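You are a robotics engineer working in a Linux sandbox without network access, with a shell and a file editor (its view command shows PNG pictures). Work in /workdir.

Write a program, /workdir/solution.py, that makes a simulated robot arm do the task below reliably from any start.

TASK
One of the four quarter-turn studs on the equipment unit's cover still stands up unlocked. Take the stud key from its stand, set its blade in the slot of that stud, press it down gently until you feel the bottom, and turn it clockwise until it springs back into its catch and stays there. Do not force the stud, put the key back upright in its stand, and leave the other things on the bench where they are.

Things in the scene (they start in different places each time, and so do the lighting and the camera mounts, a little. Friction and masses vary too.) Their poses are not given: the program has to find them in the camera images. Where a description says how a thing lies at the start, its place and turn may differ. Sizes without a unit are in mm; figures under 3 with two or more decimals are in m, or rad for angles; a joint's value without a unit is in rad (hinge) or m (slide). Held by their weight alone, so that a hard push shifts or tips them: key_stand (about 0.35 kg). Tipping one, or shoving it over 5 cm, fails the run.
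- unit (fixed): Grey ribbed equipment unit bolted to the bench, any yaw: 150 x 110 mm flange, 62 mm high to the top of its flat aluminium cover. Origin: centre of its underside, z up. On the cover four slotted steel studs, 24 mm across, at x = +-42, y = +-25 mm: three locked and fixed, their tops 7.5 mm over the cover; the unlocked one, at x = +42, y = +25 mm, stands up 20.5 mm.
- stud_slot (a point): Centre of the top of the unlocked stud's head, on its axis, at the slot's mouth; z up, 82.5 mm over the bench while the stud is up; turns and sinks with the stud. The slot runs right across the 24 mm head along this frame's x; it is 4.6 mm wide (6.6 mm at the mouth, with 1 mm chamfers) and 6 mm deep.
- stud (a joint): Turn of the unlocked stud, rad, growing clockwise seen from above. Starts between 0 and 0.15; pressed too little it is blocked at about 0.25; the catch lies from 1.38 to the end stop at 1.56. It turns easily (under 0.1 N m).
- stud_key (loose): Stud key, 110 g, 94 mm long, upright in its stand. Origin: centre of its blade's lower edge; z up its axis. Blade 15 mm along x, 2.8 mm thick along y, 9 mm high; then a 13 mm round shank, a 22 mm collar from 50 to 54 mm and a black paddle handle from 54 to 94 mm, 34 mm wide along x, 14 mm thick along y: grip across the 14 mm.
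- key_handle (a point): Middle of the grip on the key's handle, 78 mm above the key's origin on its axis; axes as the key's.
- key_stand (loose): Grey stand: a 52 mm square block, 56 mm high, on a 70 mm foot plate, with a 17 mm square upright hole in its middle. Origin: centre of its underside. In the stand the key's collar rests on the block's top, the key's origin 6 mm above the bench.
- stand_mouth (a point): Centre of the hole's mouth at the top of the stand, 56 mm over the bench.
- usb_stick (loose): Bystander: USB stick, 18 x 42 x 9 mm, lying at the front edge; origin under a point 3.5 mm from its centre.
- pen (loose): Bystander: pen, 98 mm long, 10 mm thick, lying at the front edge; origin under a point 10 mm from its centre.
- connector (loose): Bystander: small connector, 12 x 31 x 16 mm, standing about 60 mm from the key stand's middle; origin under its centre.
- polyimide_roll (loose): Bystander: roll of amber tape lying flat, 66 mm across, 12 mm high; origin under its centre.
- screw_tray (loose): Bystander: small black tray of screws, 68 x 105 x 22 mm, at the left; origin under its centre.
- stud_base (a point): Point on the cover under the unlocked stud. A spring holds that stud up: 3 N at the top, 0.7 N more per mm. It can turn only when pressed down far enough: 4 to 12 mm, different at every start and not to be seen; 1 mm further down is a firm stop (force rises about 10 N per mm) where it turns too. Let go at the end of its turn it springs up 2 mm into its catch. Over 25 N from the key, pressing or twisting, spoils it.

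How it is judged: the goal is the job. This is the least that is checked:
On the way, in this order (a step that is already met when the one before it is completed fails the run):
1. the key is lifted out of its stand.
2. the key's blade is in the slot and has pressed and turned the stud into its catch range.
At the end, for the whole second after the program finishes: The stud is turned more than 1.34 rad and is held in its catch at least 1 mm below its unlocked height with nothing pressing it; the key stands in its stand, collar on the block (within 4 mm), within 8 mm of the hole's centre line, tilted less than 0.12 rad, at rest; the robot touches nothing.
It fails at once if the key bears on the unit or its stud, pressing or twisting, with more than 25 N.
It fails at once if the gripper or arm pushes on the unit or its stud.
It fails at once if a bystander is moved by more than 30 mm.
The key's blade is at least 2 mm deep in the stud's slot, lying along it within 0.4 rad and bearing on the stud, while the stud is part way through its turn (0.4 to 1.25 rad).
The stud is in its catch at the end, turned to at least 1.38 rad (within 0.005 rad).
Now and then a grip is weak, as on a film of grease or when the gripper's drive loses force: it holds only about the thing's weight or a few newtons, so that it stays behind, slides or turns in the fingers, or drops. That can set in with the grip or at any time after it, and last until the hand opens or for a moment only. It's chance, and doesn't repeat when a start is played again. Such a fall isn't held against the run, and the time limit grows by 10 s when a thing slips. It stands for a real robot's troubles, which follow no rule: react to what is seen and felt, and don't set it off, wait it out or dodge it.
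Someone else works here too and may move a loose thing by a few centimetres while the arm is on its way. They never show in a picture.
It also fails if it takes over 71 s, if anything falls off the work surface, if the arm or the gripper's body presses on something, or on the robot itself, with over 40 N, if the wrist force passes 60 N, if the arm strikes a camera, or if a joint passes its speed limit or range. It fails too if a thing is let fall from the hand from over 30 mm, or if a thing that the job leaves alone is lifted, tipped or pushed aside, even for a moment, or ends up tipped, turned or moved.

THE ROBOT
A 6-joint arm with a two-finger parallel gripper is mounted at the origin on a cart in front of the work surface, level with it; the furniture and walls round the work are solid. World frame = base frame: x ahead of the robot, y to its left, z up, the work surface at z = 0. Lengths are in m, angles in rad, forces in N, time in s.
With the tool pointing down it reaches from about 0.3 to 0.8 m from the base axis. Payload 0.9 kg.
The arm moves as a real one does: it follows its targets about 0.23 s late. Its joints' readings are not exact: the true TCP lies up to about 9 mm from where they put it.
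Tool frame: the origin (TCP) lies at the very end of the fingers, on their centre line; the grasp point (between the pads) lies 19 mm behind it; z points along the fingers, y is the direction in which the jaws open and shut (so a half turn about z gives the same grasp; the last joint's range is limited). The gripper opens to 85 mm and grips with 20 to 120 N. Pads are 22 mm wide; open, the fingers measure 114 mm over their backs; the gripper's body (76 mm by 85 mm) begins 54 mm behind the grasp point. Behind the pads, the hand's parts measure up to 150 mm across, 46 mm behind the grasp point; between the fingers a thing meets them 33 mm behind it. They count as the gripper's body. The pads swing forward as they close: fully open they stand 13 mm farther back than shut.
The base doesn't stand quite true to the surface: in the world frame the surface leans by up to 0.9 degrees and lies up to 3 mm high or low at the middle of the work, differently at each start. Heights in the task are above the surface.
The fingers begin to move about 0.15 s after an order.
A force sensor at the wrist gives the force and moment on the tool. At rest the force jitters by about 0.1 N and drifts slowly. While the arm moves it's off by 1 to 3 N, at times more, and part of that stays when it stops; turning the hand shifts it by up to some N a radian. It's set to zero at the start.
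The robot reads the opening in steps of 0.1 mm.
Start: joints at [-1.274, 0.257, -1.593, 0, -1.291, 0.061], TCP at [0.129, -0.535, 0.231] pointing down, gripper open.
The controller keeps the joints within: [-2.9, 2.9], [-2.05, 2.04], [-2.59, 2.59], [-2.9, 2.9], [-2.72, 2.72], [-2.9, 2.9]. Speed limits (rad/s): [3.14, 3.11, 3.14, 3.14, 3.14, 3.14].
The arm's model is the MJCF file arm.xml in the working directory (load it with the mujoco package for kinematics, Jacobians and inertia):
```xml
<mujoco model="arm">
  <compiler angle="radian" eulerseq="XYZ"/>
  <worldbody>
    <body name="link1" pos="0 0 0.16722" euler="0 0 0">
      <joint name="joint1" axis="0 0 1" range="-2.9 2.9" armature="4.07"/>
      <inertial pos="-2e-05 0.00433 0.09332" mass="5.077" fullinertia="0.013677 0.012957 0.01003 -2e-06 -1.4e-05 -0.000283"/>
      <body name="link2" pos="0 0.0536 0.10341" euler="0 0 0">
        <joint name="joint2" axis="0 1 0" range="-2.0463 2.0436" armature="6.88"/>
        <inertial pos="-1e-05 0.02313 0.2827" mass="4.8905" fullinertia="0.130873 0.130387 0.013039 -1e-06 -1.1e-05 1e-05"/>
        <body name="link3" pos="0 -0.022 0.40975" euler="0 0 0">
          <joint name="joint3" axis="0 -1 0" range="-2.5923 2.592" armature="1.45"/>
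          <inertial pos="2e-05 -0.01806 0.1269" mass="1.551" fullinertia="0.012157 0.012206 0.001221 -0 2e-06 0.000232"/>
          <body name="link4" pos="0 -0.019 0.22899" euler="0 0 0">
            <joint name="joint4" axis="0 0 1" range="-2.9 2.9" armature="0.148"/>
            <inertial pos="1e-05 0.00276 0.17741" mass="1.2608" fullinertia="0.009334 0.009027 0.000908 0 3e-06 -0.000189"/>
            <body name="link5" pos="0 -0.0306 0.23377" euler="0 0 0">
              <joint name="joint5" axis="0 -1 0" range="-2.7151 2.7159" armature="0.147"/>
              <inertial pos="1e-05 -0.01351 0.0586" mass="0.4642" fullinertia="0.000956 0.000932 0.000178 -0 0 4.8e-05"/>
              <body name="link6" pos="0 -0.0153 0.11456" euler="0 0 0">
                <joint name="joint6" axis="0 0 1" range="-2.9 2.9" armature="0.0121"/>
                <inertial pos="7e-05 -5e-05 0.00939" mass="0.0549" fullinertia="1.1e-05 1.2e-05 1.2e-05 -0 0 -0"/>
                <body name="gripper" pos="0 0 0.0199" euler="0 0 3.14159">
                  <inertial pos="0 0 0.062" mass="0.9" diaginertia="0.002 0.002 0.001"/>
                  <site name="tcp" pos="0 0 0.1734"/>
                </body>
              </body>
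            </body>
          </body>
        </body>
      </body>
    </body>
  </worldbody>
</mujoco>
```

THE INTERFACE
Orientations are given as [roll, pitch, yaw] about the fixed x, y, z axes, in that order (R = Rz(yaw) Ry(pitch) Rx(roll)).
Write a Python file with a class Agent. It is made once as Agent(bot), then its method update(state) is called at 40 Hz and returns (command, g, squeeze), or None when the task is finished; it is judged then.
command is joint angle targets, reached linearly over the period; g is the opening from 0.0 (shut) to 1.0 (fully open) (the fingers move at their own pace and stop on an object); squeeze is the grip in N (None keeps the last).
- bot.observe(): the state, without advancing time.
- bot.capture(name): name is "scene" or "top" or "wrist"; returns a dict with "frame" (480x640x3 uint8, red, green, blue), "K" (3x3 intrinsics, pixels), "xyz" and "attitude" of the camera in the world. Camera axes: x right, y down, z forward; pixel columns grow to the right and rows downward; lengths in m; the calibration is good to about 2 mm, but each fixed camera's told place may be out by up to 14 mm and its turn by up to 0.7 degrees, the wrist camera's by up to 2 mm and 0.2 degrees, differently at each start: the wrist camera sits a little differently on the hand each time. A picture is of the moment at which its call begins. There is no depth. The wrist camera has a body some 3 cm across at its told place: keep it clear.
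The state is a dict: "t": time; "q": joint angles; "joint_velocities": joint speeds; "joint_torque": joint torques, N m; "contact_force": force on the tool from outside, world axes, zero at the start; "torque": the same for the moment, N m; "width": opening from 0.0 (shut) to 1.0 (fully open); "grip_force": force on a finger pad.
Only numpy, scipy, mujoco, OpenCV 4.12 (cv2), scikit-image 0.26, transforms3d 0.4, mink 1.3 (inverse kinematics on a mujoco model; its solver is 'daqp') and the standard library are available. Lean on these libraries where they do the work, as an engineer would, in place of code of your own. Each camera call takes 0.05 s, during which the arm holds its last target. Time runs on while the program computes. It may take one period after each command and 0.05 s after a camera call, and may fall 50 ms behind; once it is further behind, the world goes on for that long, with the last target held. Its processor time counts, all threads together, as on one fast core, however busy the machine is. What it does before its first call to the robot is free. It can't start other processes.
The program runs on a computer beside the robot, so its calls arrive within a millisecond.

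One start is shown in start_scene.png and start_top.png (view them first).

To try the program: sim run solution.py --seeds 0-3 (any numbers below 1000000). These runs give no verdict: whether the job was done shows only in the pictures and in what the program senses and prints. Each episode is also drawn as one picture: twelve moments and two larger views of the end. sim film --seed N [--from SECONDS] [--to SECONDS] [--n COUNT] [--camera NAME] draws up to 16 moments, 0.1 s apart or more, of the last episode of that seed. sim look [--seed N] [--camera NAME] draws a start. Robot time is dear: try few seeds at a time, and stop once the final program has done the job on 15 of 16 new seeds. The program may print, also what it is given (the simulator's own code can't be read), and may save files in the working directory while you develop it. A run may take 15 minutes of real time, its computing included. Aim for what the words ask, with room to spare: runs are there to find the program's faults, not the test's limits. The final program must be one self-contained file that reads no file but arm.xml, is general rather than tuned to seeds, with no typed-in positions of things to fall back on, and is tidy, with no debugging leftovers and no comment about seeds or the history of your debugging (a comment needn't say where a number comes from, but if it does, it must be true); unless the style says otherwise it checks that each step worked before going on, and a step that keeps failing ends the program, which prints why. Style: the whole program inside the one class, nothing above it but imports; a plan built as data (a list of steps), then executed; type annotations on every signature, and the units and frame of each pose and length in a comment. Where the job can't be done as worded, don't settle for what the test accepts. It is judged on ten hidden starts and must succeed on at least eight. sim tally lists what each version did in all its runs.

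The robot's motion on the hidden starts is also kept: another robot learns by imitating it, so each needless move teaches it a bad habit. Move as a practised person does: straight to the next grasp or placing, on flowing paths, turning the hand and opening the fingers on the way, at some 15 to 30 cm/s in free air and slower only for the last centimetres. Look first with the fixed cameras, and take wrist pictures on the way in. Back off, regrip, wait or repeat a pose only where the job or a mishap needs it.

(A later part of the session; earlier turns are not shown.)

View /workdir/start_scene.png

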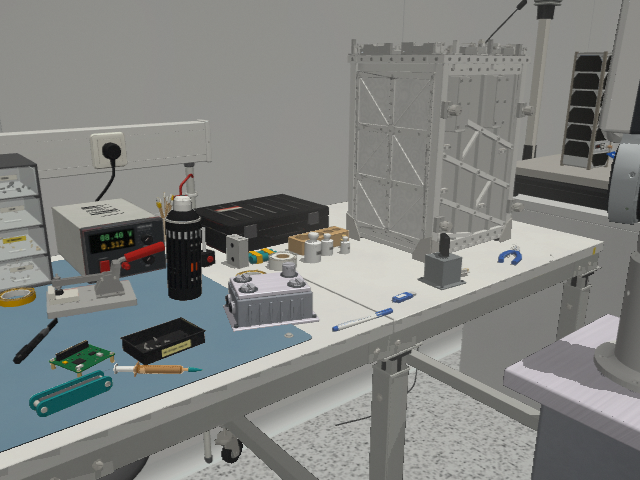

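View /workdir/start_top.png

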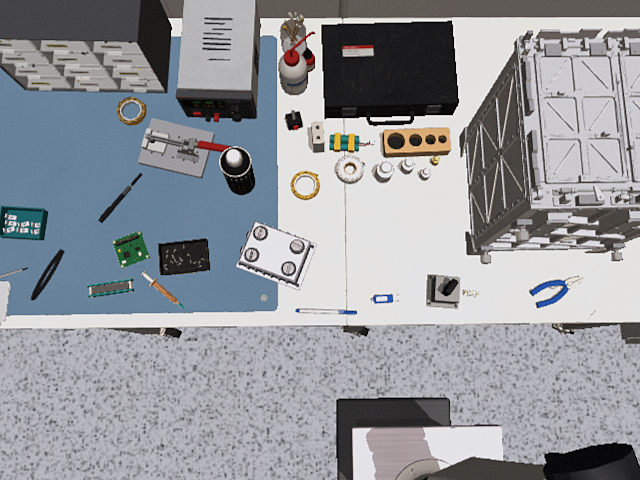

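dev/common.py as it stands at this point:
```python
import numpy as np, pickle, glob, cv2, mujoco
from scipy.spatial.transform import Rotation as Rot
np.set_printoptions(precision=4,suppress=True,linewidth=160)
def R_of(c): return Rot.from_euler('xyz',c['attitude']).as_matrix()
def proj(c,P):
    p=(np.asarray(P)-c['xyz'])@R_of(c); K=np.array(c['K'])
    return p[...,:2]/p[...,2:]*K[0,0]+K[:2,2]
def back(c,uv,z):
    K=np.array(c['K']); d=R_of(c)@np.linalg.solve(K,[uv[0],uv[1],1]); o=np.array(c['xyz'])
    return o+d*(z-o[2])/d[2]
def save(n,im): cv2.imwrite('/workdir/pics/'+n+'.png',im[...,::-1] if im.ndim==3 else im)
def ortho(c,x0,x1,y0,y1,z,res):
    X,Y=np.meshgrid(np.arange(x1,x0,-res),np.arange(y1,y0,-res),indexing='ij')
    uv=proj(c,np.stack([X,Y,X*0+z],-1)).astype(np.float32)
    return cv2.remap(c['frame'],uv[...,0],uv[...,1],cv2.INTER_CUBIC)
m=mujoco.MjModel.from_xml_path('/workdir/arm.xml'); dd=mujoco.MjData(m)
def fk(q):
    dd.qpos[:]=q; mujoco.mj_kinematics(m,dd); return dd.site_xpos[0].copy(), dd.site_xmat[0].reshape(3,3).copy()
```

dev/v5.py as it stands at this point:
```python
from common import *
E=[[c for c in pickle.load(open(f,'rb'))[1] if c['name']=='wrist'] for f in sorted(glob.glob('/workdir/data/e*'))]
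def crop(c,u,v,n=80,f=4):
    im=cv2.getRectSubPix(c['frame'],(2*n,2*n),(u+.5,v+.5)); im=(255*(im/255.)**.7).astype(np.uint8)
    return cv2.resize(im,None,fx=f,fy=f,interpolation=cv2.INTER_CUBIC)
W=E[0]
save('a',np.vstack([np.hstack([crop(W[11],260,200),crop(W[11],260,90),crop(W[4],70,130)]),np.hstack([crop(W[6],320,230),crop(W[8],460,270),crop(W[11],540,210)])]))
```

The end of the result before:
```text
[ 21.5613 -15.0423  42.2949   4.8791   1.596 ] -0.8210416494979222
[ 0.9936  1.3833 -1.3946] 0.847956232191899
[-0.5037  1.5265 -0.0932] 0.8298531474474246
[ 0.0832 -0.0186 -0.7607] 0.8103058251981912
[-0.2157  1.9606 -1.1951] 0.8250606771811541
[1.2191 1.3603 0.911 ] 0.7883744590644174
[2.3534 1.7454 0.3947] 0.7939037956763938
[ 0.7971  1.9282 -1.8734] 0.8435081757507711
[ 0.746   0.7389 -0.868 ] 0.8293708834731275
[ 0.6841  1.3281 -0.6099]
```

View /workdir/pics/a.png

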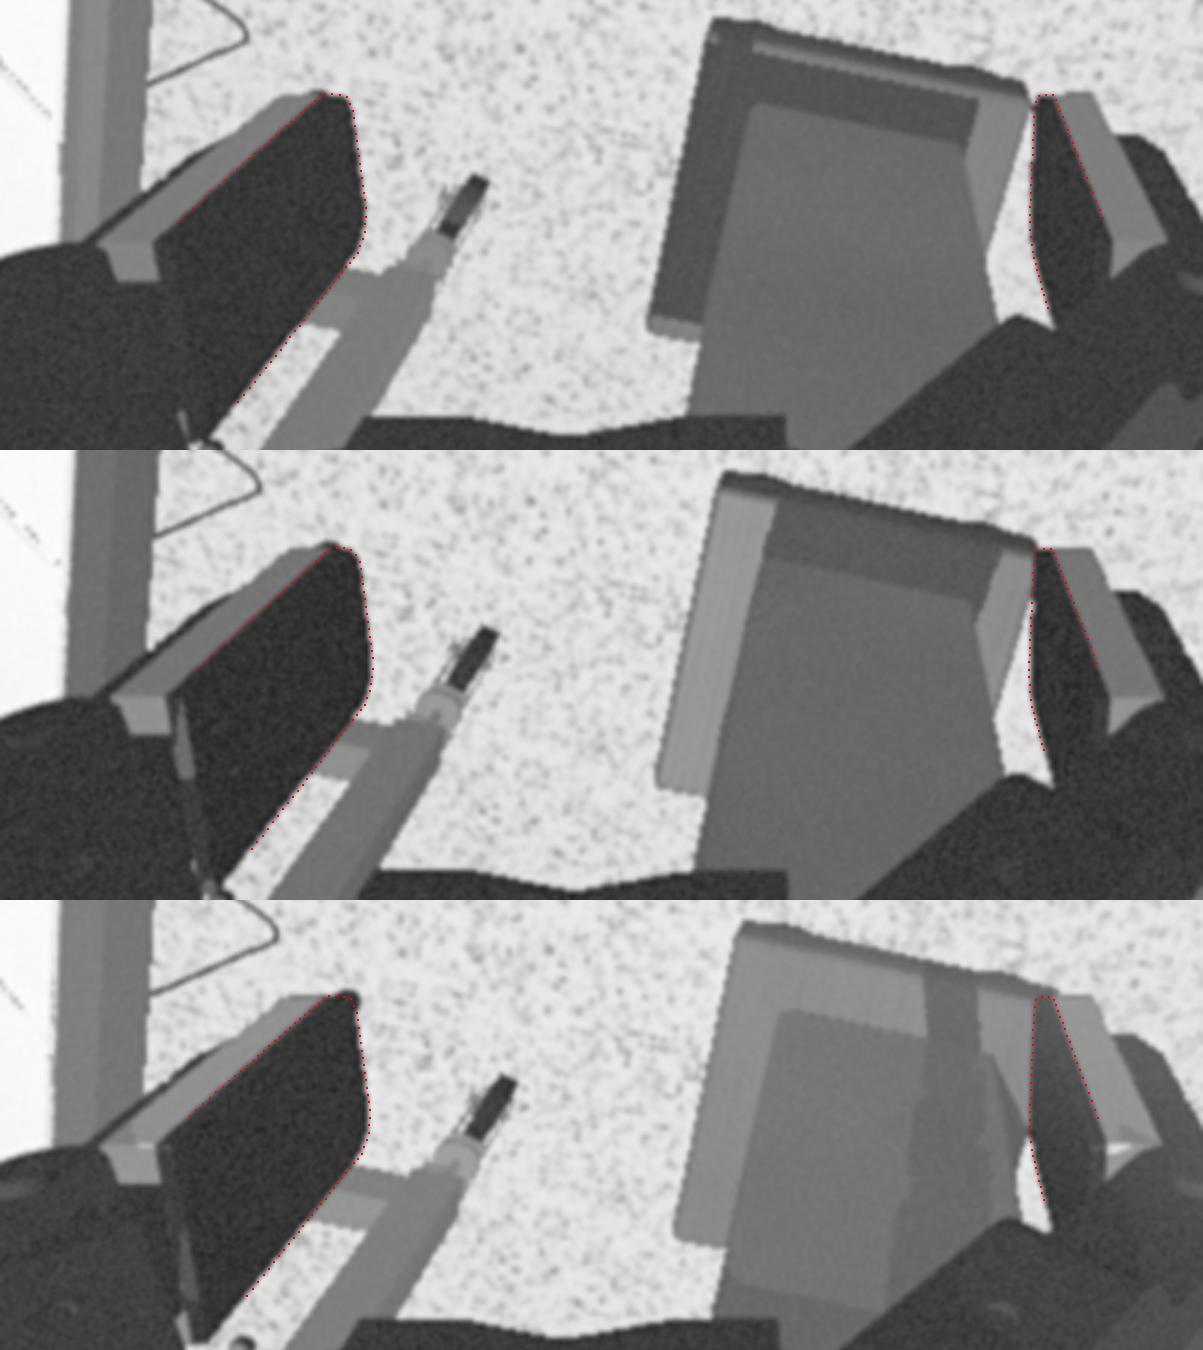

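```bash
cd /workdir/dev; cat > plot.py <<'E'
import numpy as np, cv2
COL=[(255,0,0),(0,150,0),(0,0,255),(200,120,0),(160,0,160),(0,160,160),(0,0,0)]
def panel(t,Y,title,W=1500,H=230,marks=()):
    Y=np.asarray(Y,float).reshape(len(t),-1); im=np.full((H,W,3),255,np.uint8); lo,hi=np.nanmin(Y),np.nanmax(Y); hi+=1e-9
    X=((t-t[0])/(t[-1]-t[0])*(W-70)+60).astype(int)
    st=10**np.floor(np.log10((hi-lo)/2.5)); st*= 1 if (hi-lo)/st<8 else 2 if (hi-lo)/st<16 else 5
    for y in np.arange(np.ceil(lo/st)*st,hi,st):
        r=int(H-15-(y-lo)/(hi-lo)*(H-30)); cv2.line(im,(60,r),(W,r),(225,225,225)); cv2.putText(im,'%.4g'%round(y,6),(2,r+4),0,.4,(0,0,0))
    dt=.5 if t[-1]-t[0]<14 else 2
    for x in np.arange(np.ceil(t[0]/dt)*dt,t[-1],dt):
        c=int((x-t[0])/(t[-1]-t[0])*(W-70)+60); cv2.line(im,(c,0),(c,H),(225,225,225)); cv2.putText(im,'%g'%x,(c,H-2),0,.4,(0,0,0))
    for k in range(Y.shape[1]): cv2.polylines(im,[np.c_[X,(H-15-(Y[:,k]-lo)/(hi-lo)*(H-30)).astype(int)]],False,COL[k],1,cv2.LINE_AA)
    cv2.putText(im,title,(70,14),0,.5,(0,0,0)); return im
E
cat > t4.py <<'E'
from common import *
from plot import *
from scipy.optimize import least_squares
from scipy.signal import lfilter
ims=[]
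for f in sorted(glob.glob('/workdir/data/e*')):
    log,sh=pickle.load(open(f,'rb'))
    t=np.array([l['t'] for l in log]); q=np.array([l['q'] for l in log]); cmd=np.array([l['cmd'] for l in log]); tc=np.array([l['tc'] for l in log]); tau=np.array([l['joint_torque'] for l in log])
    T=np.arange(0,t[-1],.005)
    kt=np.c_[tc,tc+.0249].ravel(); kq=np.stack([np.vstack([cmd[:1],cmd[:-1]]),cmd],1).reshape(-1,6)
    def sim(x,j):
        u=np.interp(T-x[0],kt,kq[:,j])-cmd[0,j]
        for tt in x[1:]:
            a=np.exp(-.005/abs(tt)); u=lfilter([1-a],[1,-a],u)
        return np.interp(t,T,u)+cmd[0,j]
    for j in range(6):
        r=least_squares(lambda x:sim(x,j)-q[:,j],[.06,.12,.04]); print(j,r.x,r.fun.std())
    r=least_squares(lambda x:np.concatenate([sim(x,j)-q[:,j] for j in (0,1,2,4)]),[.06,.12,.04]); print(r.x)
    S=np.array([sim(r.x,j) for j in range(6)]).T
    ims+=[panel(t,(q-S)[:,:5]*1e3,'q - model mrad'),panel(t,np.array([l['joint_velocities'] for l in log])[:,:5].clip(-.2,.2),'vel'),panel(t,[(fk(a)[0]-fk(b)[0])*1e3 for a,b in zip(q,S)],'tcp err'),panel(t,[l['torque'] for l in log],'torque')]
save('a',np.vstack(ims))
E
OMP_NUM_THREADS=1 python t4.py
```

View /workdir/pics/a.png

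```text
0 [0.0437 0.1367 0.0509] 0.00034630461327481464
1 [0.0773 0.1368 0.0229] 0.0024198323969055625
2 [0.0327 0.1346 0.0644] 0.0018688991307414737
3 [0.06 0.12 0.04] 4.244823832192501e-06
4 [0.0251 0.1366 0.0725] 0.0012686692088596488
5 [0.0102 0.1318 0.0892] 0.0006038830025678778
[0.0361 0.1267 0.0697]
0 [0.0444 0.1338 0.0529] 0.000941264164934976
1 [0.0875 0.137  0.0146] 0.002459990836928165
2 [0.0532 0.1452 0.0366] 0.002000041983647961
3 [0.06 0.12 0.04] 4.68138655171921e-06
4 [0.0251 0.1335 0.0758] 0.0012289673454165494
5 [0.0158 0.1413 0.0748] 0.000568008650920926
[0.0401 0.1266 0.0668]
```

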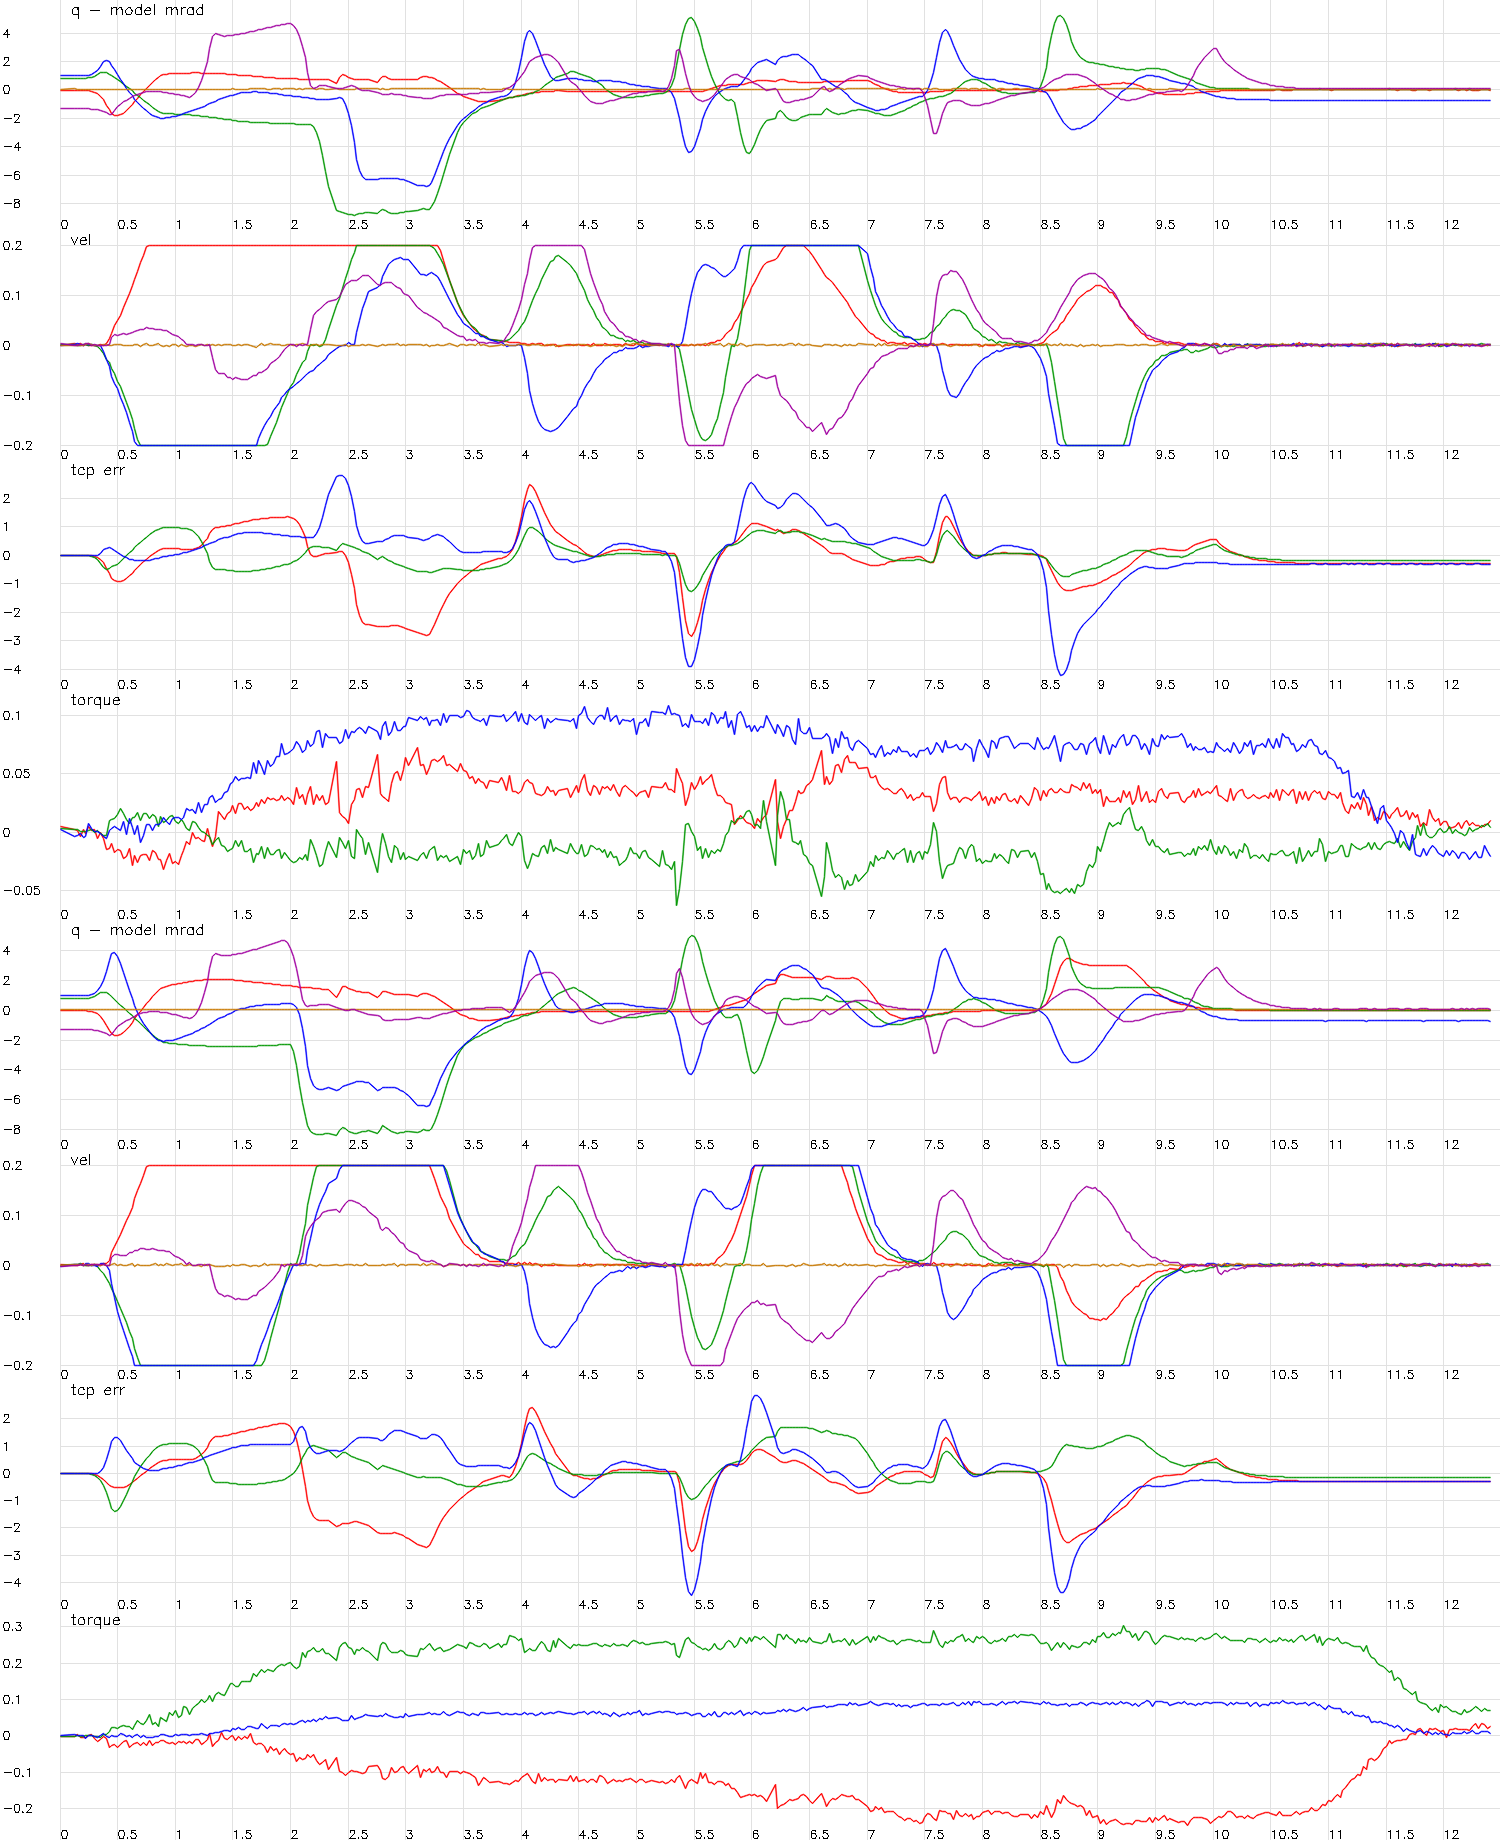

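```bash
cd /workdir; cat > solution.py <<'E'
from collections import Counter
from collections.abc import Callable, Generator, Iterator, Sequence
from dataclasses import dataclass
from typing import Any

import cv2
import mink
import mujoco
import numpy as np
from scipy import fft
from scipy.spatial.transform import Rotation


class Agent:
    Part = tuple[np.ndarray, int | None]

    PERIOD = 0.025
    LEAD = 0.13
    LAG = 0.10
    SWING_RADIUS = 0.37
    SQUEEZE = 80.0
    AJAR = 0.5
    MOUTH_HEIGHT = 0.056
    COVER_HEIGHT = 0.062
    STUD = np.array([0.042, 0.025, 0.0205])
    SLOT_DEPTH = 0.006
    KEY_SUNK = 0.050
    KEY_IN_HAND = np.array([0, 0, -0.059, 0, 0, 0])
    SPRING_RATE = 700.0

    class Mishap(Exception):
        pass

    @dataclass
    class Step:
        name: str
        action: Callable[[], Iterator[None]]
        resume: str

    @dataclass
    class Leg:
        start: float
        duration: float
        ramp: float
        shift: np.ndarray

    @dataclass
    class View:
        grey: np.ndarray
        hidden: np.ndarray
        K: np.ndarray
        pos: np.ndarray
        rot: np.ndarray

        def project(self, points: np.ndarray) -> np.ndarray:
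            local = (points - self.pos) @ self.rot
            return local[:, :2] / local[:, 2:] * self.K[0, 0] + self.K[:2, 2]

    def __init__(self, bot: Any) -> None:
        cv2.setNumThreads(1)
        self.bot = bot
        model = mujoco.MjModel.from_xml_path("arm.xml")
        self.commanded, self.measured = mink.Configuration(model), mink.Configuration(model)
        self.tcp_task = mink.FrameTask("tcp", "site", 1.0, 0.3)
        self._build_shapes()
        self.plan = [
            self.Step("survey", self._survey, "survey"),
            self.Step("pick key", self._pick_key, "pick key"),
            self.Step("seat blade", self._seat_blade, "seat blade"),
            self.Step("press", self._press, "seat blade"),
            self.Step("turn", self._turn, "seat blade"),
            self.Step("ease off", self._ease_off, "seat blade"),
            self.Step("stow key", self._stow_key, "stow key"),
        ]
        self.opening = 1.0
        self.tool = np.zeros(6)
        self.camera_shift = np.zeros(3)
        self.legs: list[Agent.Leg] = []
        self.ahead = 0.0
        self.history: list[np.ndarray] = []
        self.run = self._execute()
        self._warm()
        self._sense(bot.observe())
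        self.commanded.update(self.state["q"])
        self.base = self.hand.copy()

    def _warm(self) -> None:
        view = self.View(np.zeros((480, 640), np.float32), np.zeros((480, 640), np.uint8),
                         np.array([[600, 0, 320], [0, 600, 240], [0, 0, 1.0]]), np.array([0, 0, 1.0]), np.diag([1.0, -1, -1]))
        self._search(view, self.washers, np.zeros(3), (0.18, 0.35), np.arange(0, np.pi, 0.1), 1)
        self._fit(view, self.unit_parts, np.zeros(6), np.ones(6) * 0.01)

    def update(self, state: dict[str, Any]) -> tuple[np.ndarray, float, float] | None:
        self._sense(state)
        self.ahead = 0.0
        if next(self.run, True):
            return None
        t = self.bot.observe()["t"] + self.PERIOD + self.ahead
        pose = self._reference(t)
        pose += (pose - self._reference(t - self.PERIOD)) * self.LEAD / self.PERIOD
        tcp = self._frame(pose) @ self._frame(self.tool).inverse() @ self._frame([0, 0, 0, np.pi, 0, 0])
        self.tcp_task.set_target(tcp)
        for _ in range(3):
            self.commanded.integrate_inplace(mink.solve_ik(self.commanded, [self.tcp_task], 1.0, "daqp", 1e-8), 1.0)
        return self.commanded.q, self.opening, self.SQUEEZE

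    def _execute(self) -> Iterator[None]:
        for step in self.plan:
            self.step = step
            try:
                yield from step.action()
            except self.Mishap as why:
                print(step.name, why)
                return

    # ---- steps
    def _survey(self) -> Iterator[None]:
        top, scene, wrist = self._capture("top"), self._capture("scene"), self._capture("wrist")
        self._calibrate_wrist(wrist)
        self._go([self.SWING_RADIUS, 0, 0.24, 0, 0, -0.2], 0.28, 0.7)
        yield
        self.stand, self.key = yield from self._spot_key(top)
        yield
        self.unit = yield from self._spot_unit(top, scene)
        print("top", self.stand, self.key, self.unit)

    def _pick_key(self) -> Iterator[None]:
        self.opening = self.AJAR
        self._go(self._grasp_pose(0.11), 0.25, 0.7)
        yield from self._until_left(0.55)
        yield from self._sight_key(0.07)
        self._steer(self._grasp_pose(0.11))
        self._go(self._grasp_pose(0.05), 0.14, 0.5)
        yield from self._until_left(0.35)
        yield from self._sight_key(0.07)
        self._steer(self._grasp_pose(0.05))
        self._go(self._grasp_pose(0.0), 0.1, 0.4)
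        yield from self._until_left(0.15)
        yield from self._sight_key(0.0)
        yield from self._until_left(0.02)
        self.opening = 0.0
        deadline = self.t + 1.2
        while self.t < deadline and self.state["grip_force"] < 0.6 * self.SQUEEZE:
            yield
        held = self._pose(self._frame(self.hand).inverse() @ self._frame(self.key))
        self.held = np.r_[held[0], 0, held[2], 0, 0, 0]
        print("held", held * 1e3, self.state["width"] * 85)
        self._retool(self.held)
        self._go(self._goal() + [0, 0, self.KEY_SUNK + 0.055, 0, 0, 0], 0.16, 0.45)

    def _seat_blade(self) -> Iterator[None]:
        self._go(self._slot_pose(0.035), 0.22, 0.5)
        yield from self._until_left(0.75)
        yield from self._sight_stud()
        self._steer(self._slot_pose(0.035))
        self._go(self._slot_pose(0.012), 0.06, 0.4)
        yield from self._until_left(0.35)
        yield from self._sight_stud()
        self._steer(self._slot_pose(0.012))
        self._go(self._slot_pose(0.003), 0.02, 0.3)
        yield from self._until_left(0.35)
        yield from self._sight_stud()
        self._steer(self._slot_pose(0.003))
        self._go(self._slot_pose(-0.012), 0.010, 0.2)
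        yield from self._until_left(0.012 / 0.01)
        self.free = self._wrench(8)
        while self._wrench(2)[2] - self.free[2] < 2.2:
            if self._left() < -0.4:
                raise self.Mishap("nothing felt")
            yield
        self.touch = self._tip()[2]
        print("touch", (self._tip() - self._slot_pose(0)) * 1e3)

    def _press(self) -> Iterator[None]:
        self._halt(0.0)
        self._go(self._goal() - [0, 0, 0.017, 0, 0, 0], 0.005, 0.05)
        excess = []
        while True:
            depth = self.touch - self._tip()[2]
            push = self._wrench(2)[2] - self.free[2]
            excess.append(push - self.SPRING_RATE * depth)
            if push > 17 or depth > 0.003 and excess[-1] - np.median(excess[-24:-4]) > 2.5:
                break
            if self._left() < -0.4:
                raise self.Mishap("no bottom")
            yield
        print("bottom", depth * 1e3, push)
        self._halt(self.LAG + 0.05)

    def _turn(self) -> Iterator[None]:
        yield from self._wait(0.2)
        start = self._wrench(6)
        self._go(self._goal() - [0, 0, 0, 0, 0, 1.35], 0.1, 0.3, 0.9)
        self._go(self._goal() - [0, 0, 0, 0, 0, 0.35], 0.1, 0.3, 0.2)
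        while self._left() > -0.2:
            if self._wrench(2)[5] - start[5] > 0.17:
                self._halt(self.LAG + 0.1)
                break
            yield

    def _ease_off(self) -> Iterator[None]:
        yield from self._wait(0.2)
        self._go(self._goal() + [0, 0, 0, 0, 0, 0.06], 0.1, 0.2)
        self._go(self._goal() + [0, 0, 0.012, 0, 0, 0], 0.015, 0.2)
        self._go(self._goal() + [0, 0, 0.035, 0, 0, 0], 0.1, 0.3)
        yield from self._until_left(0.2)
        yield from self._sight_stud()

    def _stow_key(self) -> Iterator[None]:
        self._go(self._mouth_pose(0.055), 0.22, 0.5)
        yield from self._until_left(0.6)
        yield from self._sight_stand(0.07)
        self._steer(self._mouth_pose(0.055))
        self._go(self._mouth_pose(0.015), 0.1, 0.4)
        yield from self._until_left(0.35)
        yield from self._sight_stand(0.07)
        self._steer(self._mouth_pose(0.015))
        self._go(self._mouth_pose(-0.011), 0.03, 0.3)
        self._go(self._mouth_pose(-0.044), 0.07, 0.3)
        self._go(self._mouth_pose(-0.056), 0.015, 0.2)
        while self._tip()[2] > self.stand[2] + 0.006:
            yield
        free = self._wrench(8)
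        while self._wrench(2)[2] - free[2] < 4 and self._left() > -0.2:
            yield
        self._halt(self.LAG)
        print("seated", (self._tip() - self._mouth_pose(0)) * 1e3)
        self.opening = 0.4
        yield from self._wait(0.25)
        self._go(self._goal() + [0, 0, 0.07, 0, 0, 0], 0.15, 0.4)
        yield from self._until_left(0.0)
        self.tool = self.tool
        yield from self._sight_key(0.0)

    # ---- poses
    def _grasp_pose(self, height: float) -> np.ndarray:
        yaw = self._wrap(self.key[5], -1.0, np.pi)
        self.key[5] = yaw
        return np.r_[self.key[:2], self.key[2] - self.KEY_IN_HAND[2] + height, 0, 0, yaw]

    def _slot_pose(self, height: float) -> np.ndarray:
        x, y, z = self._frame(self.unit).apply(self.STUD)
        yaw = self._wrap(self.unit[5] - 0.075, np.arctan2(self.unit[1], self.unit[0]) - 1.0, np.pi)
        near = self._goal()[5]
        if abs(abs(yaw - near) - np.pi) < 0.2 and self.sighted:
            yaw = self._wrap(yaw, near - np.pi / 2, np.pi)
        return np.array([x, y, z + height, 0, 0, yaw])

    sighted = False

    def _mouth_pose(self, height: float) -> np.ndarray:
        yaw = self._wrap(self.stand[5] + np.pi / 4, max(self._goal()[5] - np.pi / 4, -1.0), np.pi / 2)
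        return np.r_[self.stand[:2], self.stand[2] + height, 0, 0, yaw]

    # ---- motion
    def _reference(self, t: float) -> np.ndarray:
        pose = self.base.copy()
        for leg in self.legs:
            u = (t - leg.start - np.array([0, leg.duration])) / leg.ramp
            c = np.clip(u, 0, 1)
            area = c**3 - c**4 / 2 + np.maximum(u - 1, 0)
            pose += leg.shift * (area[0] - area[1]) * leg.ramp / leg.duration
        return pose

    def _goal(self) -> np.ndarray:
        return self.base + sum(leg.shift for leg in self.legs)

    def _left(self) -> float:
        return max((leg.start + leg.duration + leg.ramp for leg in self.legs), default=self.t) - self.t

    def _go(self, goal: Sequence[float], speed: float, ramp: float, spin: float = 1.5) -> None:
        shift = goal - self._goal()
        duration = max(np.linalg.norm(shift[:3]) / speed, np.abs(shift[3:]).max() / spin, 0.05)
        start = max([self.t] + [leg.start + leg.duration + (leg.ramp - ramp) / 2 for leg in self.legs])
        self.legs.append(self.Leg(start, duration, ramp, shift))

    def _steer(self, goal: np.ndarray) -> None:
        shift = goal - self._goal()
        duration = max(np.linalg.norm(shift[:3]) / 0.1, np.abs(shift[3:]).max() / 1.2, self._left() - 0.35, 0.05)
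        self.legs.append(self.Leg(self.t, duration, 0.3, shift))

    def _halt(self, rewind: float) -> None:
        self.base, self.legs = self._reference(self.t - rewind), []

    def _retool(self, tool: np.ndarray) -> None:
        now = self._reference(self.t)
        self.base += self._pose(self._frame(now) @ self._frame(self.tool).inverse() @ self._frame(tool), now[5]) - now
        self.tool = tool

    def _until_left(self, seconds: float) -> Iterator[None]:
        while self._left() > seconds:
            yield

    def _wait(self, seconds: float) -> Iterator[None]:
        end = self.t + seconds
        while self.t < end:
            yield

    # ---- sensing
    def _sense(self, state: dict[str, Any]) -> None:
        self.state, self.t = state, state["t"]
        self.measured.update(state["q"])
        tcp = self.measured.get_transform_frame_to_world("tcp", "site")
        self.hand = self._pose(tcp @ self._frame([0, 0, 0, np.pi, 0, 0]), state["q"][0] - state["q"][5])
        self.history.append(np.r_[state["contact_force"], state["torque"]])

    def _wrench(self, samples: int) -> np.ndarray:
        return np.mean(self.history[-samples:], axis=0)

    def _tip(self) -> np.ndarray:
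        return self._pose(self._frame(self.hand) @ self._frame(self.tool), self.hand[5])

    def _capture(self, name: str) -> View:
        shot = self.bot.capture(name)
        grey = cv2.GaussianBlur(cv2.cvtColor(shot["frame"], cv2.COLOR_RGB2GRAY).astype(np.float32), (0, 0), 0.7)
        hidden = np.ones(grey.shape, np.uint8)
        hidden[3:282 if name == "wrist" else -3, 3:-3] = 0
        pos = np.array(shot["xyz"], float)
        if name == "wrist":
            pos += self._frame(self.hand).rotation().apply(self.camera_shift)
        return self.View(grey, hidden, np.array(shot["K"], float), pos, Rotation.from_euler("xyz", shot["attitude"]).as_matrix())

    def _glance(self) -> Generator[None, None, View]:
        self.ahead = self.PERIOD
        yield
        return self._capture("wrist")

    def _in_hand(self, view: View) -> View:
        hand = self._frame(self.hand).inverse()
        return self.View(view.grey, view.hidden.copy(), view.K, hand.apply(view.pos), hand.rotation().as_matrix() @ view.rot)

    def _calibrate_wrist(self, view: View) -> None:
        view = self._in_hand(view)
        view.hidden[:] = 1
        view.hidden[270:340, 20:440] = view.hidden[340:368, 110:390] = view.hidden[368:400, 110:300] = 0
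        pose, quality = self._fit(view, self.pad_parts, np.zeros(6), [0.0015] * 3 + [1e-4] * 3, (8, 5, 3, 2))
        print("pads", pose[:3] * 1e3, quality)
        if quality > 0.5:
            self.camera_shift = -pose[:3]

    def _spot_key(self, top: View) -> Generator[None, None, tuple[np.ndarray, np.ndarray]]:
        found = []
        for guess in self._search(top, self.stand_plates, np.array([0.52, 0.15, self.MOUTH_HEIGHT]), (0.18, 0.35), np.arange(0, np.pi / 2, 0.16), 4):
            yield
            stand, quality = self._fit(top, self.handle_room + self.stand_parts, guess, [0.003, 0.003, 1e-4, 1e-4, 1e-4, 0.1], (2, 2))
            key, key_quality = self._fit_handle(top, stand, (2, 2))
            found.append((quality + key_quality, stand, key))
        quality, stand, key = found[np.argmax([f[0] for f in found])]
        print("spot key", [round(f[0], 2) for f in found])
        return stand, key

    def _fit_handle(self, view: View, stand: np.ndarray, reaches: Sequence[int], yaws: Sequence[float] = np.arange(0, np.pi, 0.26)) -> tuple[np.ndarray, float]:
        guesses = [np.r_[stand[:2], stand[2] - self.KEY_SUNK, stand[3:5], yaw] for yaw in yaws]
        guess = guesses[np.argmax([self._support(view, self.key_parts[:1], g, reaches[0]) for g in guesses])]
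        return self._fit(view, self.key_parts[:1], guess, [0.002, 0.002, 2e-4, 1e-4, 1e-4, 0.2], reaches)

    def _spot_unit(self, top: View, scene: View) -> Generator[None, None, np.ndarray]:
        guess, = self._search(top, self.washers, np.array([0.52, 0.15, self.COVER_HEIGHT]), (0.18, 0.35), np.arange(0, np.pi, 0.1), 1)
        yield
        unit, quality = self._fit(top, self.unit_parts[5:], guess, [0.003, 0.003, 1e-4, 1e-4, 1e-4, 0.1], (2, 2))
        gx, gy = (cv2.Sobel(np.log(scene.grey + 20), -1, *axis) for axis in ((1, 0), (0, 1)))
        size = np.hypot(gx, gy) + 0.4
        shifts = np.mgrid[-24:25, -24:25].reshape(2, -1).T
        ways = [unit, unit + [0, 0, 0, 0, 0, np.pi]]
        scores = []
        for way in ways:
            yield
            marks = self._outline(scene, self.unit_parts, way)
            u, v = np.clip(scene.project(marks[:, :3]).round().astype(int) + shifts[:, None], 0, [639, 479]).transpose(2, 0, 1)
            across = (gx[v, u] * marks[:, 3] + gy[v, u] * marks[:, 4]) / size[v, u]
            best = shifts[np.where(marks[:, 5] == 0, np.abs(across), across * marks[:, 5]).mean(1).argmax()]
            moved = way + np.r_[scene.rot[:, :2] @ best * ((way[:3] - scene.pos) @ scene.rot[:, 2]) / scene.K[0, 0], 0, 0, 0]
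            scores.append(self._fit(scene, self.unit_parts, moved, [0.003, 0.003, 0.003, 0.01, 0.01, 0.03], (2, 2))[1])
        print("spot unit", quality, scores)
        return ways[np.argmax(scores)]

    def _find_stand(self, view: View, parts: list[Part], reach: float) -> tuple[np.ndarray, float]:
        guesses = [self.stand]
        if reach:
            guesses += self._search(view, self.stand_plates, self.stand[:3], (reach, reach), np.arange(0, np.pi / 2, 0.13), 2)
        fits = [self._fit(view, parts, g, [0.005, 0.005, 0.004, 0.01, 0.01, 0.1]) for g in guesses]
        print("  %.2f stand" % self.t, [round(f[1], 2) for f in fits], end=" ")
        return fits[np.argmax([f[1] for f in fits])]

    def _sight_key(self, reach: float) -> Iterator[None]:
        view = yield from self._glance()
        stand, quality = self._find_stand(view, self.handle_room + self.stand_parts, reach)
        key, key_quality = self._fit_handle(view, stand, (5, 3, 2))
        print(stand * 1e3, "key", key * 1e3, round(key_quality, 2))
        if reach:
            self.stand, self.key = stand, key

    def _sight_stand(self, reach: float) -> Iterator[None]:
        view = yield from self._glance()
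        self._sight_held(view)
        self.stand, quality = self._find_stand(view, self.hole + self.stand_parts, reach)
        print(self.stand * 1e3)

    def _sight_held(self, view: View) -> None:
        local = self._in_hand(view)
        held, quality = self._fit(local, self.key_parts, self.held, [0.001, 0.001, 0.0005, 1e-4, 1e-4, 1e-4], (4, 3, 2))
        print("  %.2f held" % self.t, held[:3] * 1e3, round(quality, 2))
        for corners, _ in self.key_parts:
            solid = self._place(self.held, corners)
            hull = cv2.convexHull(local.project(solid).round().astype(np.int32))
            cv2.fillConvexPoly(view.hidden, hull, 1)
            cv2.polylines(view.hidden, [hull], True, 1, 7)

    def _sight_stud(self) -> Iterator[None]:
        view = yield from self._glance()
        self._sight_held(view)
        guess = self.unit
        if not self.sighted:
            guess, = self._search(view, self.washers, self.unit[:3], (0.035, 0.035), self.unit[5] + np.array([-0.05, 0, 0.05]), 1)
        spread = [0.005, 0.005, 0.004, 0.01, 0.01, 0.05]
        self.unit, quality = self._fit(view, self.unit_parts, guess, spread)
        other = self._fit(view, self.unit_parts, self.unit + [0, 0, 0, 0, 0, np.pi], spread, (3, 2))[1]
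        self.sighted = True
        print("  %.2f unit" % self.t, self.unit * 1e3, self._slot_pose(0)[:3] * 1e3, round(quality, 2), round(other, 2))

    # ---- shapes
    def _build_shapes(self) -> None:
        self.stand_parts = [(self._prism(0.052, 0.052, [0]), 0), (self._prism(0.052, 0.052, [0, -0.052]), 0), (self._prism(0.070, 0.070, [-0.052]), 1)]
        self.stand_plates = self.stand_parts[::2]
        self.hole = [(self._prism(0.017, 0.017, [0]), 1)]
        self.handle_room = [(self._round(0.036, [0, 0.046]), None)]
        self.key_parts = [(self._prism(0.034, 0.014, [0.054, 0.094], 0.003), 1), (self._round(0.022, [0.050, 0.054]), 0),
                          (self._round(0.013, [0.009, 0.050]), 0), (self._prism(0.015, 0.0028, [0, 0.009]), 0)]
        studs = [self.STUD * [sx, sy, 0] for sx in (1, -1) for sy in (1, -1)]
        self.washers = [(self._round(0.0325, [0.001]) + at, 1) for at in studs]
        self.unit_parts = [(self._round(0.024, [0.0205]) + studs[0], 0), (self._round(0.024, [0.0015, 0.0205]) + studs[0], 0),
                           *((self._round(0.024, [0.0075]) + at, -1) for at in studs[1:]), *self.washers, (self._prism(0.122, 0.088, [0]), 0)]
        pad = self._prism(0.0216, 0.037, [0.0425, 0.044], 0.0048)[:, [0, 2, 1]] + [0, 0, 0.033]
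        self.pad_parts = [(pad * [1, side, 1], 1) for side in (1, -1)]

    @staticmethod
    def _prism(length: float, width: float, heights: Sequence[float], radius: float = 0.0) -> np.ndarray:
        angles = (np.arange(24) + 0.5) * np.pi / 12
        rays = np.c_[np.cos(angles), np.sin(angles)]
        rim = np.unique(np.sign(rays) * (np.array([length, width]) / 2 - radius) + radius * rays / np.cos(np.pi / 48), axis=0)
        return np.array([(x, y, z) for x, y in rim for z in heights])

    def _round(self, diameter: float, heights: Sequence[float]) -> np.ndarray:
        return self._prism(diameter, diameter, heights, diameter / 2)

    # ---- edges
    @staticmethod
    def _border(flat: np.ndarray, solid: np.ndarray, step: float) -> tuple[np.ndarray, np.ndarray, np.ndarray]:
        hull = cv2.convexHull(flat.astype(np.float32), returnPoints=False)[:, 0]
        after = np.roll(hull, -1)
        sides = flat[after] - flat[hull]
        lengths = np.linalg.norm(sides, axis=1) + 1e-12
        ends = np.cumsum(lengths)
        along = np.arange(step / 2, min(ends[-1], 2000 * step), step)
        side = np.searchsorted(ends, along)
        share = ((ends[side] - along) / lengths[side])[:, None]
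        points = solid[hull[side]] * share + solid[after[side]] * (1 - share)
        return points, sides[side, ::-1] * [1, -1] / lengths[side, None], flat[hull]

    def _outline(self, view: View, parts: list[Part], pose: np.ndarray) -> np.ndarray:
        hidden, marks = view.hidden.copy(), []
        frame = self._frame(pose).as_matrix()
        for corners, contrast in parts:
            solid = corners @ frame[:3, :3].T + frame[:3, 3]
            points, normals, hull = self._border(view.project(solid), solid, 2.5)
            if contrast is not None:
                u, v = np.clip(view.project(points).round(), 0, [639, 479]).astype(int).T
                marks.append(np.c_[points, normals, np.full(len(points), contrast)][hidden[v, u] == 0])
            hull = hull.round().astype(np.int32)
            cv2.fillConvexPoly(hidden, hull, 1)
            cv2.polylines(hidden, [hull], True, 1, 3)
        return np.vstack(marks)

    @staticmethod
    def _edges(view: View, marks: np.ndarray, reach: int) -> tuple[np.ndarray, np.ndarray]:
        steps = np.arange(-reach - 1, reach + 1.1, 0.5)
        grid = (view.project(marks[:, :3])[:, None] + steps[:, None] * marks[:, None, 3:5]).astype(np.float32)
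        profile = cv2.remap(view.grey, grid[..., 0], grid[..., 1], cv2.INTER_LINEAR, borderMode=cv2.BORDER_REPLICATE)
        slope = (profile[:, 2:] - profile[:, :-2]) / (profile.mean(1, keepdims=True) + 20)
        slope = np.where(marks[:, 5:] == 0, np.abs(slope), slope * marks[:, 5:])
        before, at, after = slope[:, :-2], slope[:, 1:-1], slope[:, 2:]
        offset = steps[2:-2] + 0.25 * (after - before) / np.maximum(2 * at - before - after, 1e-6)
        strength = np.where((at >= before) & (at > after) & (at > 0.02), at / (np.abs(at) + 0.05), 0)
        best = np.arange(len(marks)), (strength * np.exp(-(steps[2:-2] / reach) ** 2)).argmax(1)
        return np.where(strength[best] > 0, offset[best], 0), strength[best]

    def _support(self, view: View, parts: list[Part], pose: np.ndarray, reach: int) -> float:
        marks = self._outline(view, parts, pose)
        if len(marks) < 12:
            return 0.0
        offset, strength = self._edges(view, marks, reach)
        return float(np.mean(strength * np.exp(-(2 * offset / reach) ** 2)))

    def _fit(self, view: View, parts: list[Part], guess: np.ndarray, spread: Sequence[float], reaches: Sequence[int] = (6, 4, 3, 2)) -> tuple[np.ndarray, float]:
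        pose, spread = guess.copy(), np.asarray(spread)
        for reach in reaches:
            marks = self._outline(view, parts, pose)
            if len(marks) < 12:
                return pose, 0.0
            offset, strength = self._edges(view, marks, reach)
            local, normals = (marks[:, :3] - view.pos) @ view.rot, marks[:, 3:5]
            pull = np.c_[normals, -(normals * local[:, :2]).sum(1) / local[:, 2]] * view.K[0, 0] / local[:, 2:] @ view.rot.T
            axes = Rotation.from_euler("z", pose[5]).as_matrix()
            jacobian = np.c_[pull, np.cross(marks[:, :3] - pose[:3], pull) @ axes] * spread
            step = np.zeros(6)
            for scale in np.array([1, 0.5, 0.25, 0.25]) * reach:
                weighted = jacobian.T * strength / (1 + ((offset - jacobian @ step) / scale) ** 2) ** 2
                step = np.linalg.solve(weighted @ jacobian + np.eye(6), weighted @ offset + (guess - pose) / spread)
            pose += step * spread
        return pose, float(np.mean(strength * np.exp(-(offset - jacobian @ step) ** 2)))

    def _search(self, view: View, plates: list[Part], centre: np.ndarray, reach: Sequence[float], yaws: np.ndarray, count: int) -> list[np.ndarray]:
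        cell = 0.0025
        half = int(max(np.linalg.norm(corners[:, :2], axis=1).max() for corners, _ in plates) / cell) + 2
        w, h = (fft.next_fast_len(2 * int(r / cell + half), True) for r in reach)
        origin = centre[:2] - np.array([w, h]) / 2 * cell
        turns, spectrum = np.exp(1j * yaws)[:, None], 0
        for z, contrast in {(corners[0, 2], contrast) for corners, contrast in plates}:
            warp = view.K @ view.rot.T @ np.c_[[cell / 2, 0, 0], [0, cell / 2, 0], np.r_[origin, centre[2] + z] - view.pos]
            flags = cv2.INTER_LINEAR | cv2.WARP_INVERSE_MAP
            flat = cv2.warpPerspective(view.grey, warp, (2 * w, 2 * h), flags=flags, borderMode=cv2.BORDER_REPLICATE)
            flat = np.log(cv2.pyrDown(flat) + 20)
            field = cv2.Sobel(flat, -1, 1, 0) + 1j * cv2.Sobel(flat, -1, 0, 1)
            field *= cv2.warpPerspective(1 - view.hidden, warp, (2 * w, 2 * h), flags=flags)[::2, ::2] / (np.abs(field) + 0.3)
            borders = [self._border(corners[:, :2], corners, cell) for corners, _ in plates if corners[0, 2] == z]
            spots = np.vstack([border[0][:, :2] for border in borders]) @ [1, 1j] * turns / cell
            normals = np.vstack([border[1] for border in borders]) @ [1, 1j] * turns
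            if contrast == 0:
                field, normals = field**2 / (np.abs(field) + 1e-6), normals**2
            kernel = np.zeros((len(yaws), h, w), np.complex64)
            kernel[np.arange(len(yaws))[:, None], -spots.imag.round().astype(int), -spots.real.round().astype(int)] = normals.conj()
            spectrum = spectrum + fft.fft2(kernel) * fft.fft2(field.astype(np.complex64))
        scores = fft.ifft2(spectrum).real[:, half:-half, half:-half]
        best, poses = scores.max(0), []
        for _ in range(count):
            i, j = cv2.minMaxLoc(best)[3]
            poses.append(np.r_[origin + (np.array([i, j]) + half) * cell, centre[2], 0, 0, yaws[scores[:, j, i].argmax()]])
            cv2.circle(best, (i, j), 4, -1e9, -1)
        return poses

    # ---- geometry
    @staticmethod
    def _frame(pose: Sequence[float]) -> mink.SE3:
        return mink.SE3.from_rotation_and_translation(mink.SO3.from_rpy_radians(*pose[3:]), np.array(pose[:3], float))

    def _pose(self, frame: mink.SE3, near: float = 0.0) -> np.ndarray:
        angles = frame.rotation().as_rpy_radians()
        return np.r_[frame.translation(), angles.roll, angles.pitch, self._wrap(angles.yaw, near - np.pi, 2 * np.pi)]

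    def _place(self, pose: np.ndarray, points: np.ndarray) -> np.ndarray:
        return points @ self._frame(pose).rotation().as_matrix().T + pose[:3]

    @staticmethod
    def _wrap(angle: float, lowest: float, period: float) -> float:
        return lowest + (angle - lowest) % period
E
cat > dev/tail.py <<'E'


import pickle as _pk, time as _tm, hashlib as _hl
np.set_printoptions(precision=1, suppress=True, linewidth=200)
_Base = Agent
class _Bot:
    def __init__(s, bot): s.b = bot; s.shots = []; s.a = None
    def observe(s): return s.b.observe()
    def capture(s, n):
        st = s.b.observe(); c = s.b.capture(n); a = s.a
        s.shots.append(dict(c, name=n, st=st, step=getattr(getattr(a, 'step', None), 'name', ''), vars={k: np.copy(getattr(a, k)) for k in ('stand', 'key', 'unit', 'held', 'camera_shift', 'hand') if hasattr(a, k)}))
        return c
class Agent(_Base):
    def __init__(s, bot):
        b = _Bot(bot); b.a = s; s._log = []; super().__init__(b)
    def update(s, st):
        c0 = _tm.process_time()
        try: out = super().update(st)
        except Exception:
            import traceback; traceback.print_exc(); out = None
        s._log.append(dict(st, step=s.step.name, ref=s._reference(s.t), tip=s._tip(), cpu=_tm.process_time() - c0, cmd=None if out is None else np.copy(out[0]), g=s.opening))
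        if out is None or s.t > 85:
            tag = _hl.md5(np.round(s.bot.shots[0]['xyz'], 5).tobytes()).hexdigest()[:4] + '_%d' % (_tm.time() % 1e5)
            _pk.dump((s._log, s.bot.shots), open(f'/workdir/data/r{tag}.pkl', 'wb')); print('LOG', tag); return None
        return out
E
cat > dev/go.sh <<'E'
#!/bin/bash
cd /workdir; cat solution.py dev/tail.py > dev/logged.py; sim run dev/logged.py --seeds $1
E
chmod +x dev/go.sh
cat > dev/dry.py <<'E'
from common import *
import sys,os; os.chdir('/workdir'); sys.path.insert(0,'/workdir')
from solution import Agent
g=pickle.load(open(sorted(glob.glob('data/g*'))[0],'rb'))
class B:
    st=dict(g['st'])
    def observe(s): return s.st
    def capture(s,n): return g[n]
b=B(); a=Agent(b)
for i in range(140):
    o=a.update(b.st); b.st=dict(b.st,t=b.st['t']+.025,q=o[0])
    if i%10==0: print(a.hand,o[0])
E
cd dev; python dry.py
```

```text
pads [ 0.7892 -1.312   1.3343] 0.828081124583759
[ 0.1284 -0.5345  0.2307  0.      0.0011 -1.335 ] [-1.2743  0.2576 -1.5941  0.0001 -1.2911  0.0606]
spot key [1.29, 0.67, 0.73, 0.5]
spot unit 0.8233462347038893 [0.48948002412302843, 0.41867525550876855]
top [ 0.4338  0.111   0.056   0.     -0.      1.416 ] [ 0.4337  0.1115  0.006   0.     -0.      2.9008] [ 0.5052  0.2851  0.062   0.     -0.      0.5168]
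[ 0.1355 -0.5189  0.231   0.      0.0011 -1.302 ] [-1.2483  0.2187 -1.6407  0.0001 -1.2833  0.046 ]
[ 0.159  -0.4668  0.2319  0.      0.001  -1.1913] [-1.1638  0.1107 -1.7629  0.     -1.269   0.0132]
[ 0.1895 -0.3993  0.2331  0.      0.0008 -1.0479] [-1.0392 -0.0118 -1.8883 -0.     -1.2659 -0.0048]
[ 0.2184 -0.3355  0.2342  0.      0.0007 -0.9124] [-0.8949 -0.1152 -1.9831  0.     -1.2743  0.004 ]
[ 0.2472 -0.2717  0.2353  0.      0.0006 -0.777 ] [-0.7236 -0.1994 -2.0527  0.     -1.2888  0.0399]
[ 0.276  -0.2079  0.2364  0.      0.0004 -0.6416] [-0.5289 -0.2555 -2.0947  0.     -1.3028  0.0991]
[ 0.3048 -0.1442  0.2375  0.      0.0003 -0.5061] [-0.3221 -0.2755 -2.1074  0.0001 -1.31    0.1705]
[ 0.3337 -0.0804  0.2386  0.      0.0002 -0.3707] [-0.1197 -0.2561 -2.0902  0.     -1.3077  0.2375]
[ 0.3624 -0.0179  0.2373  0.      0.     -0.248 ] [ 0.0584 -0.1984 -2.0496  0.     -1.2904  0.2979]
[ 0.3905  0.0365  0.2205 -0.     -0.     -0.2058] [ 0.1895 -0.1049 -2.0111 -0.     -1.2354  0.3958]
[ 0.4177  0.0835  0.1916 -0.     -0.     -0.2291] [ 0.2831  0.007  -1.9714 -0.     -1.1633  0.5147]
  2.85 stand [0.0, 0.0, 0.0] [ 433.8482  110.9825   55.9999    0.0002   -0.0002 1416.0484] key [433.8482 110.9825   5.9999   0.0002  -0.0002   0.    ] 0.0
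[ 0.4335  0.1108  0.1749  0.      0.     -0.1386] [ 0.3266  0.0705 -1.9422  0.     -1.1289  0.4294]
[ 0.4349  0.1127  0.1524  0.     -0.      0.038 ] [ 0.327   0.101  -1.9689  0.     -1.0717  0.2999]
```

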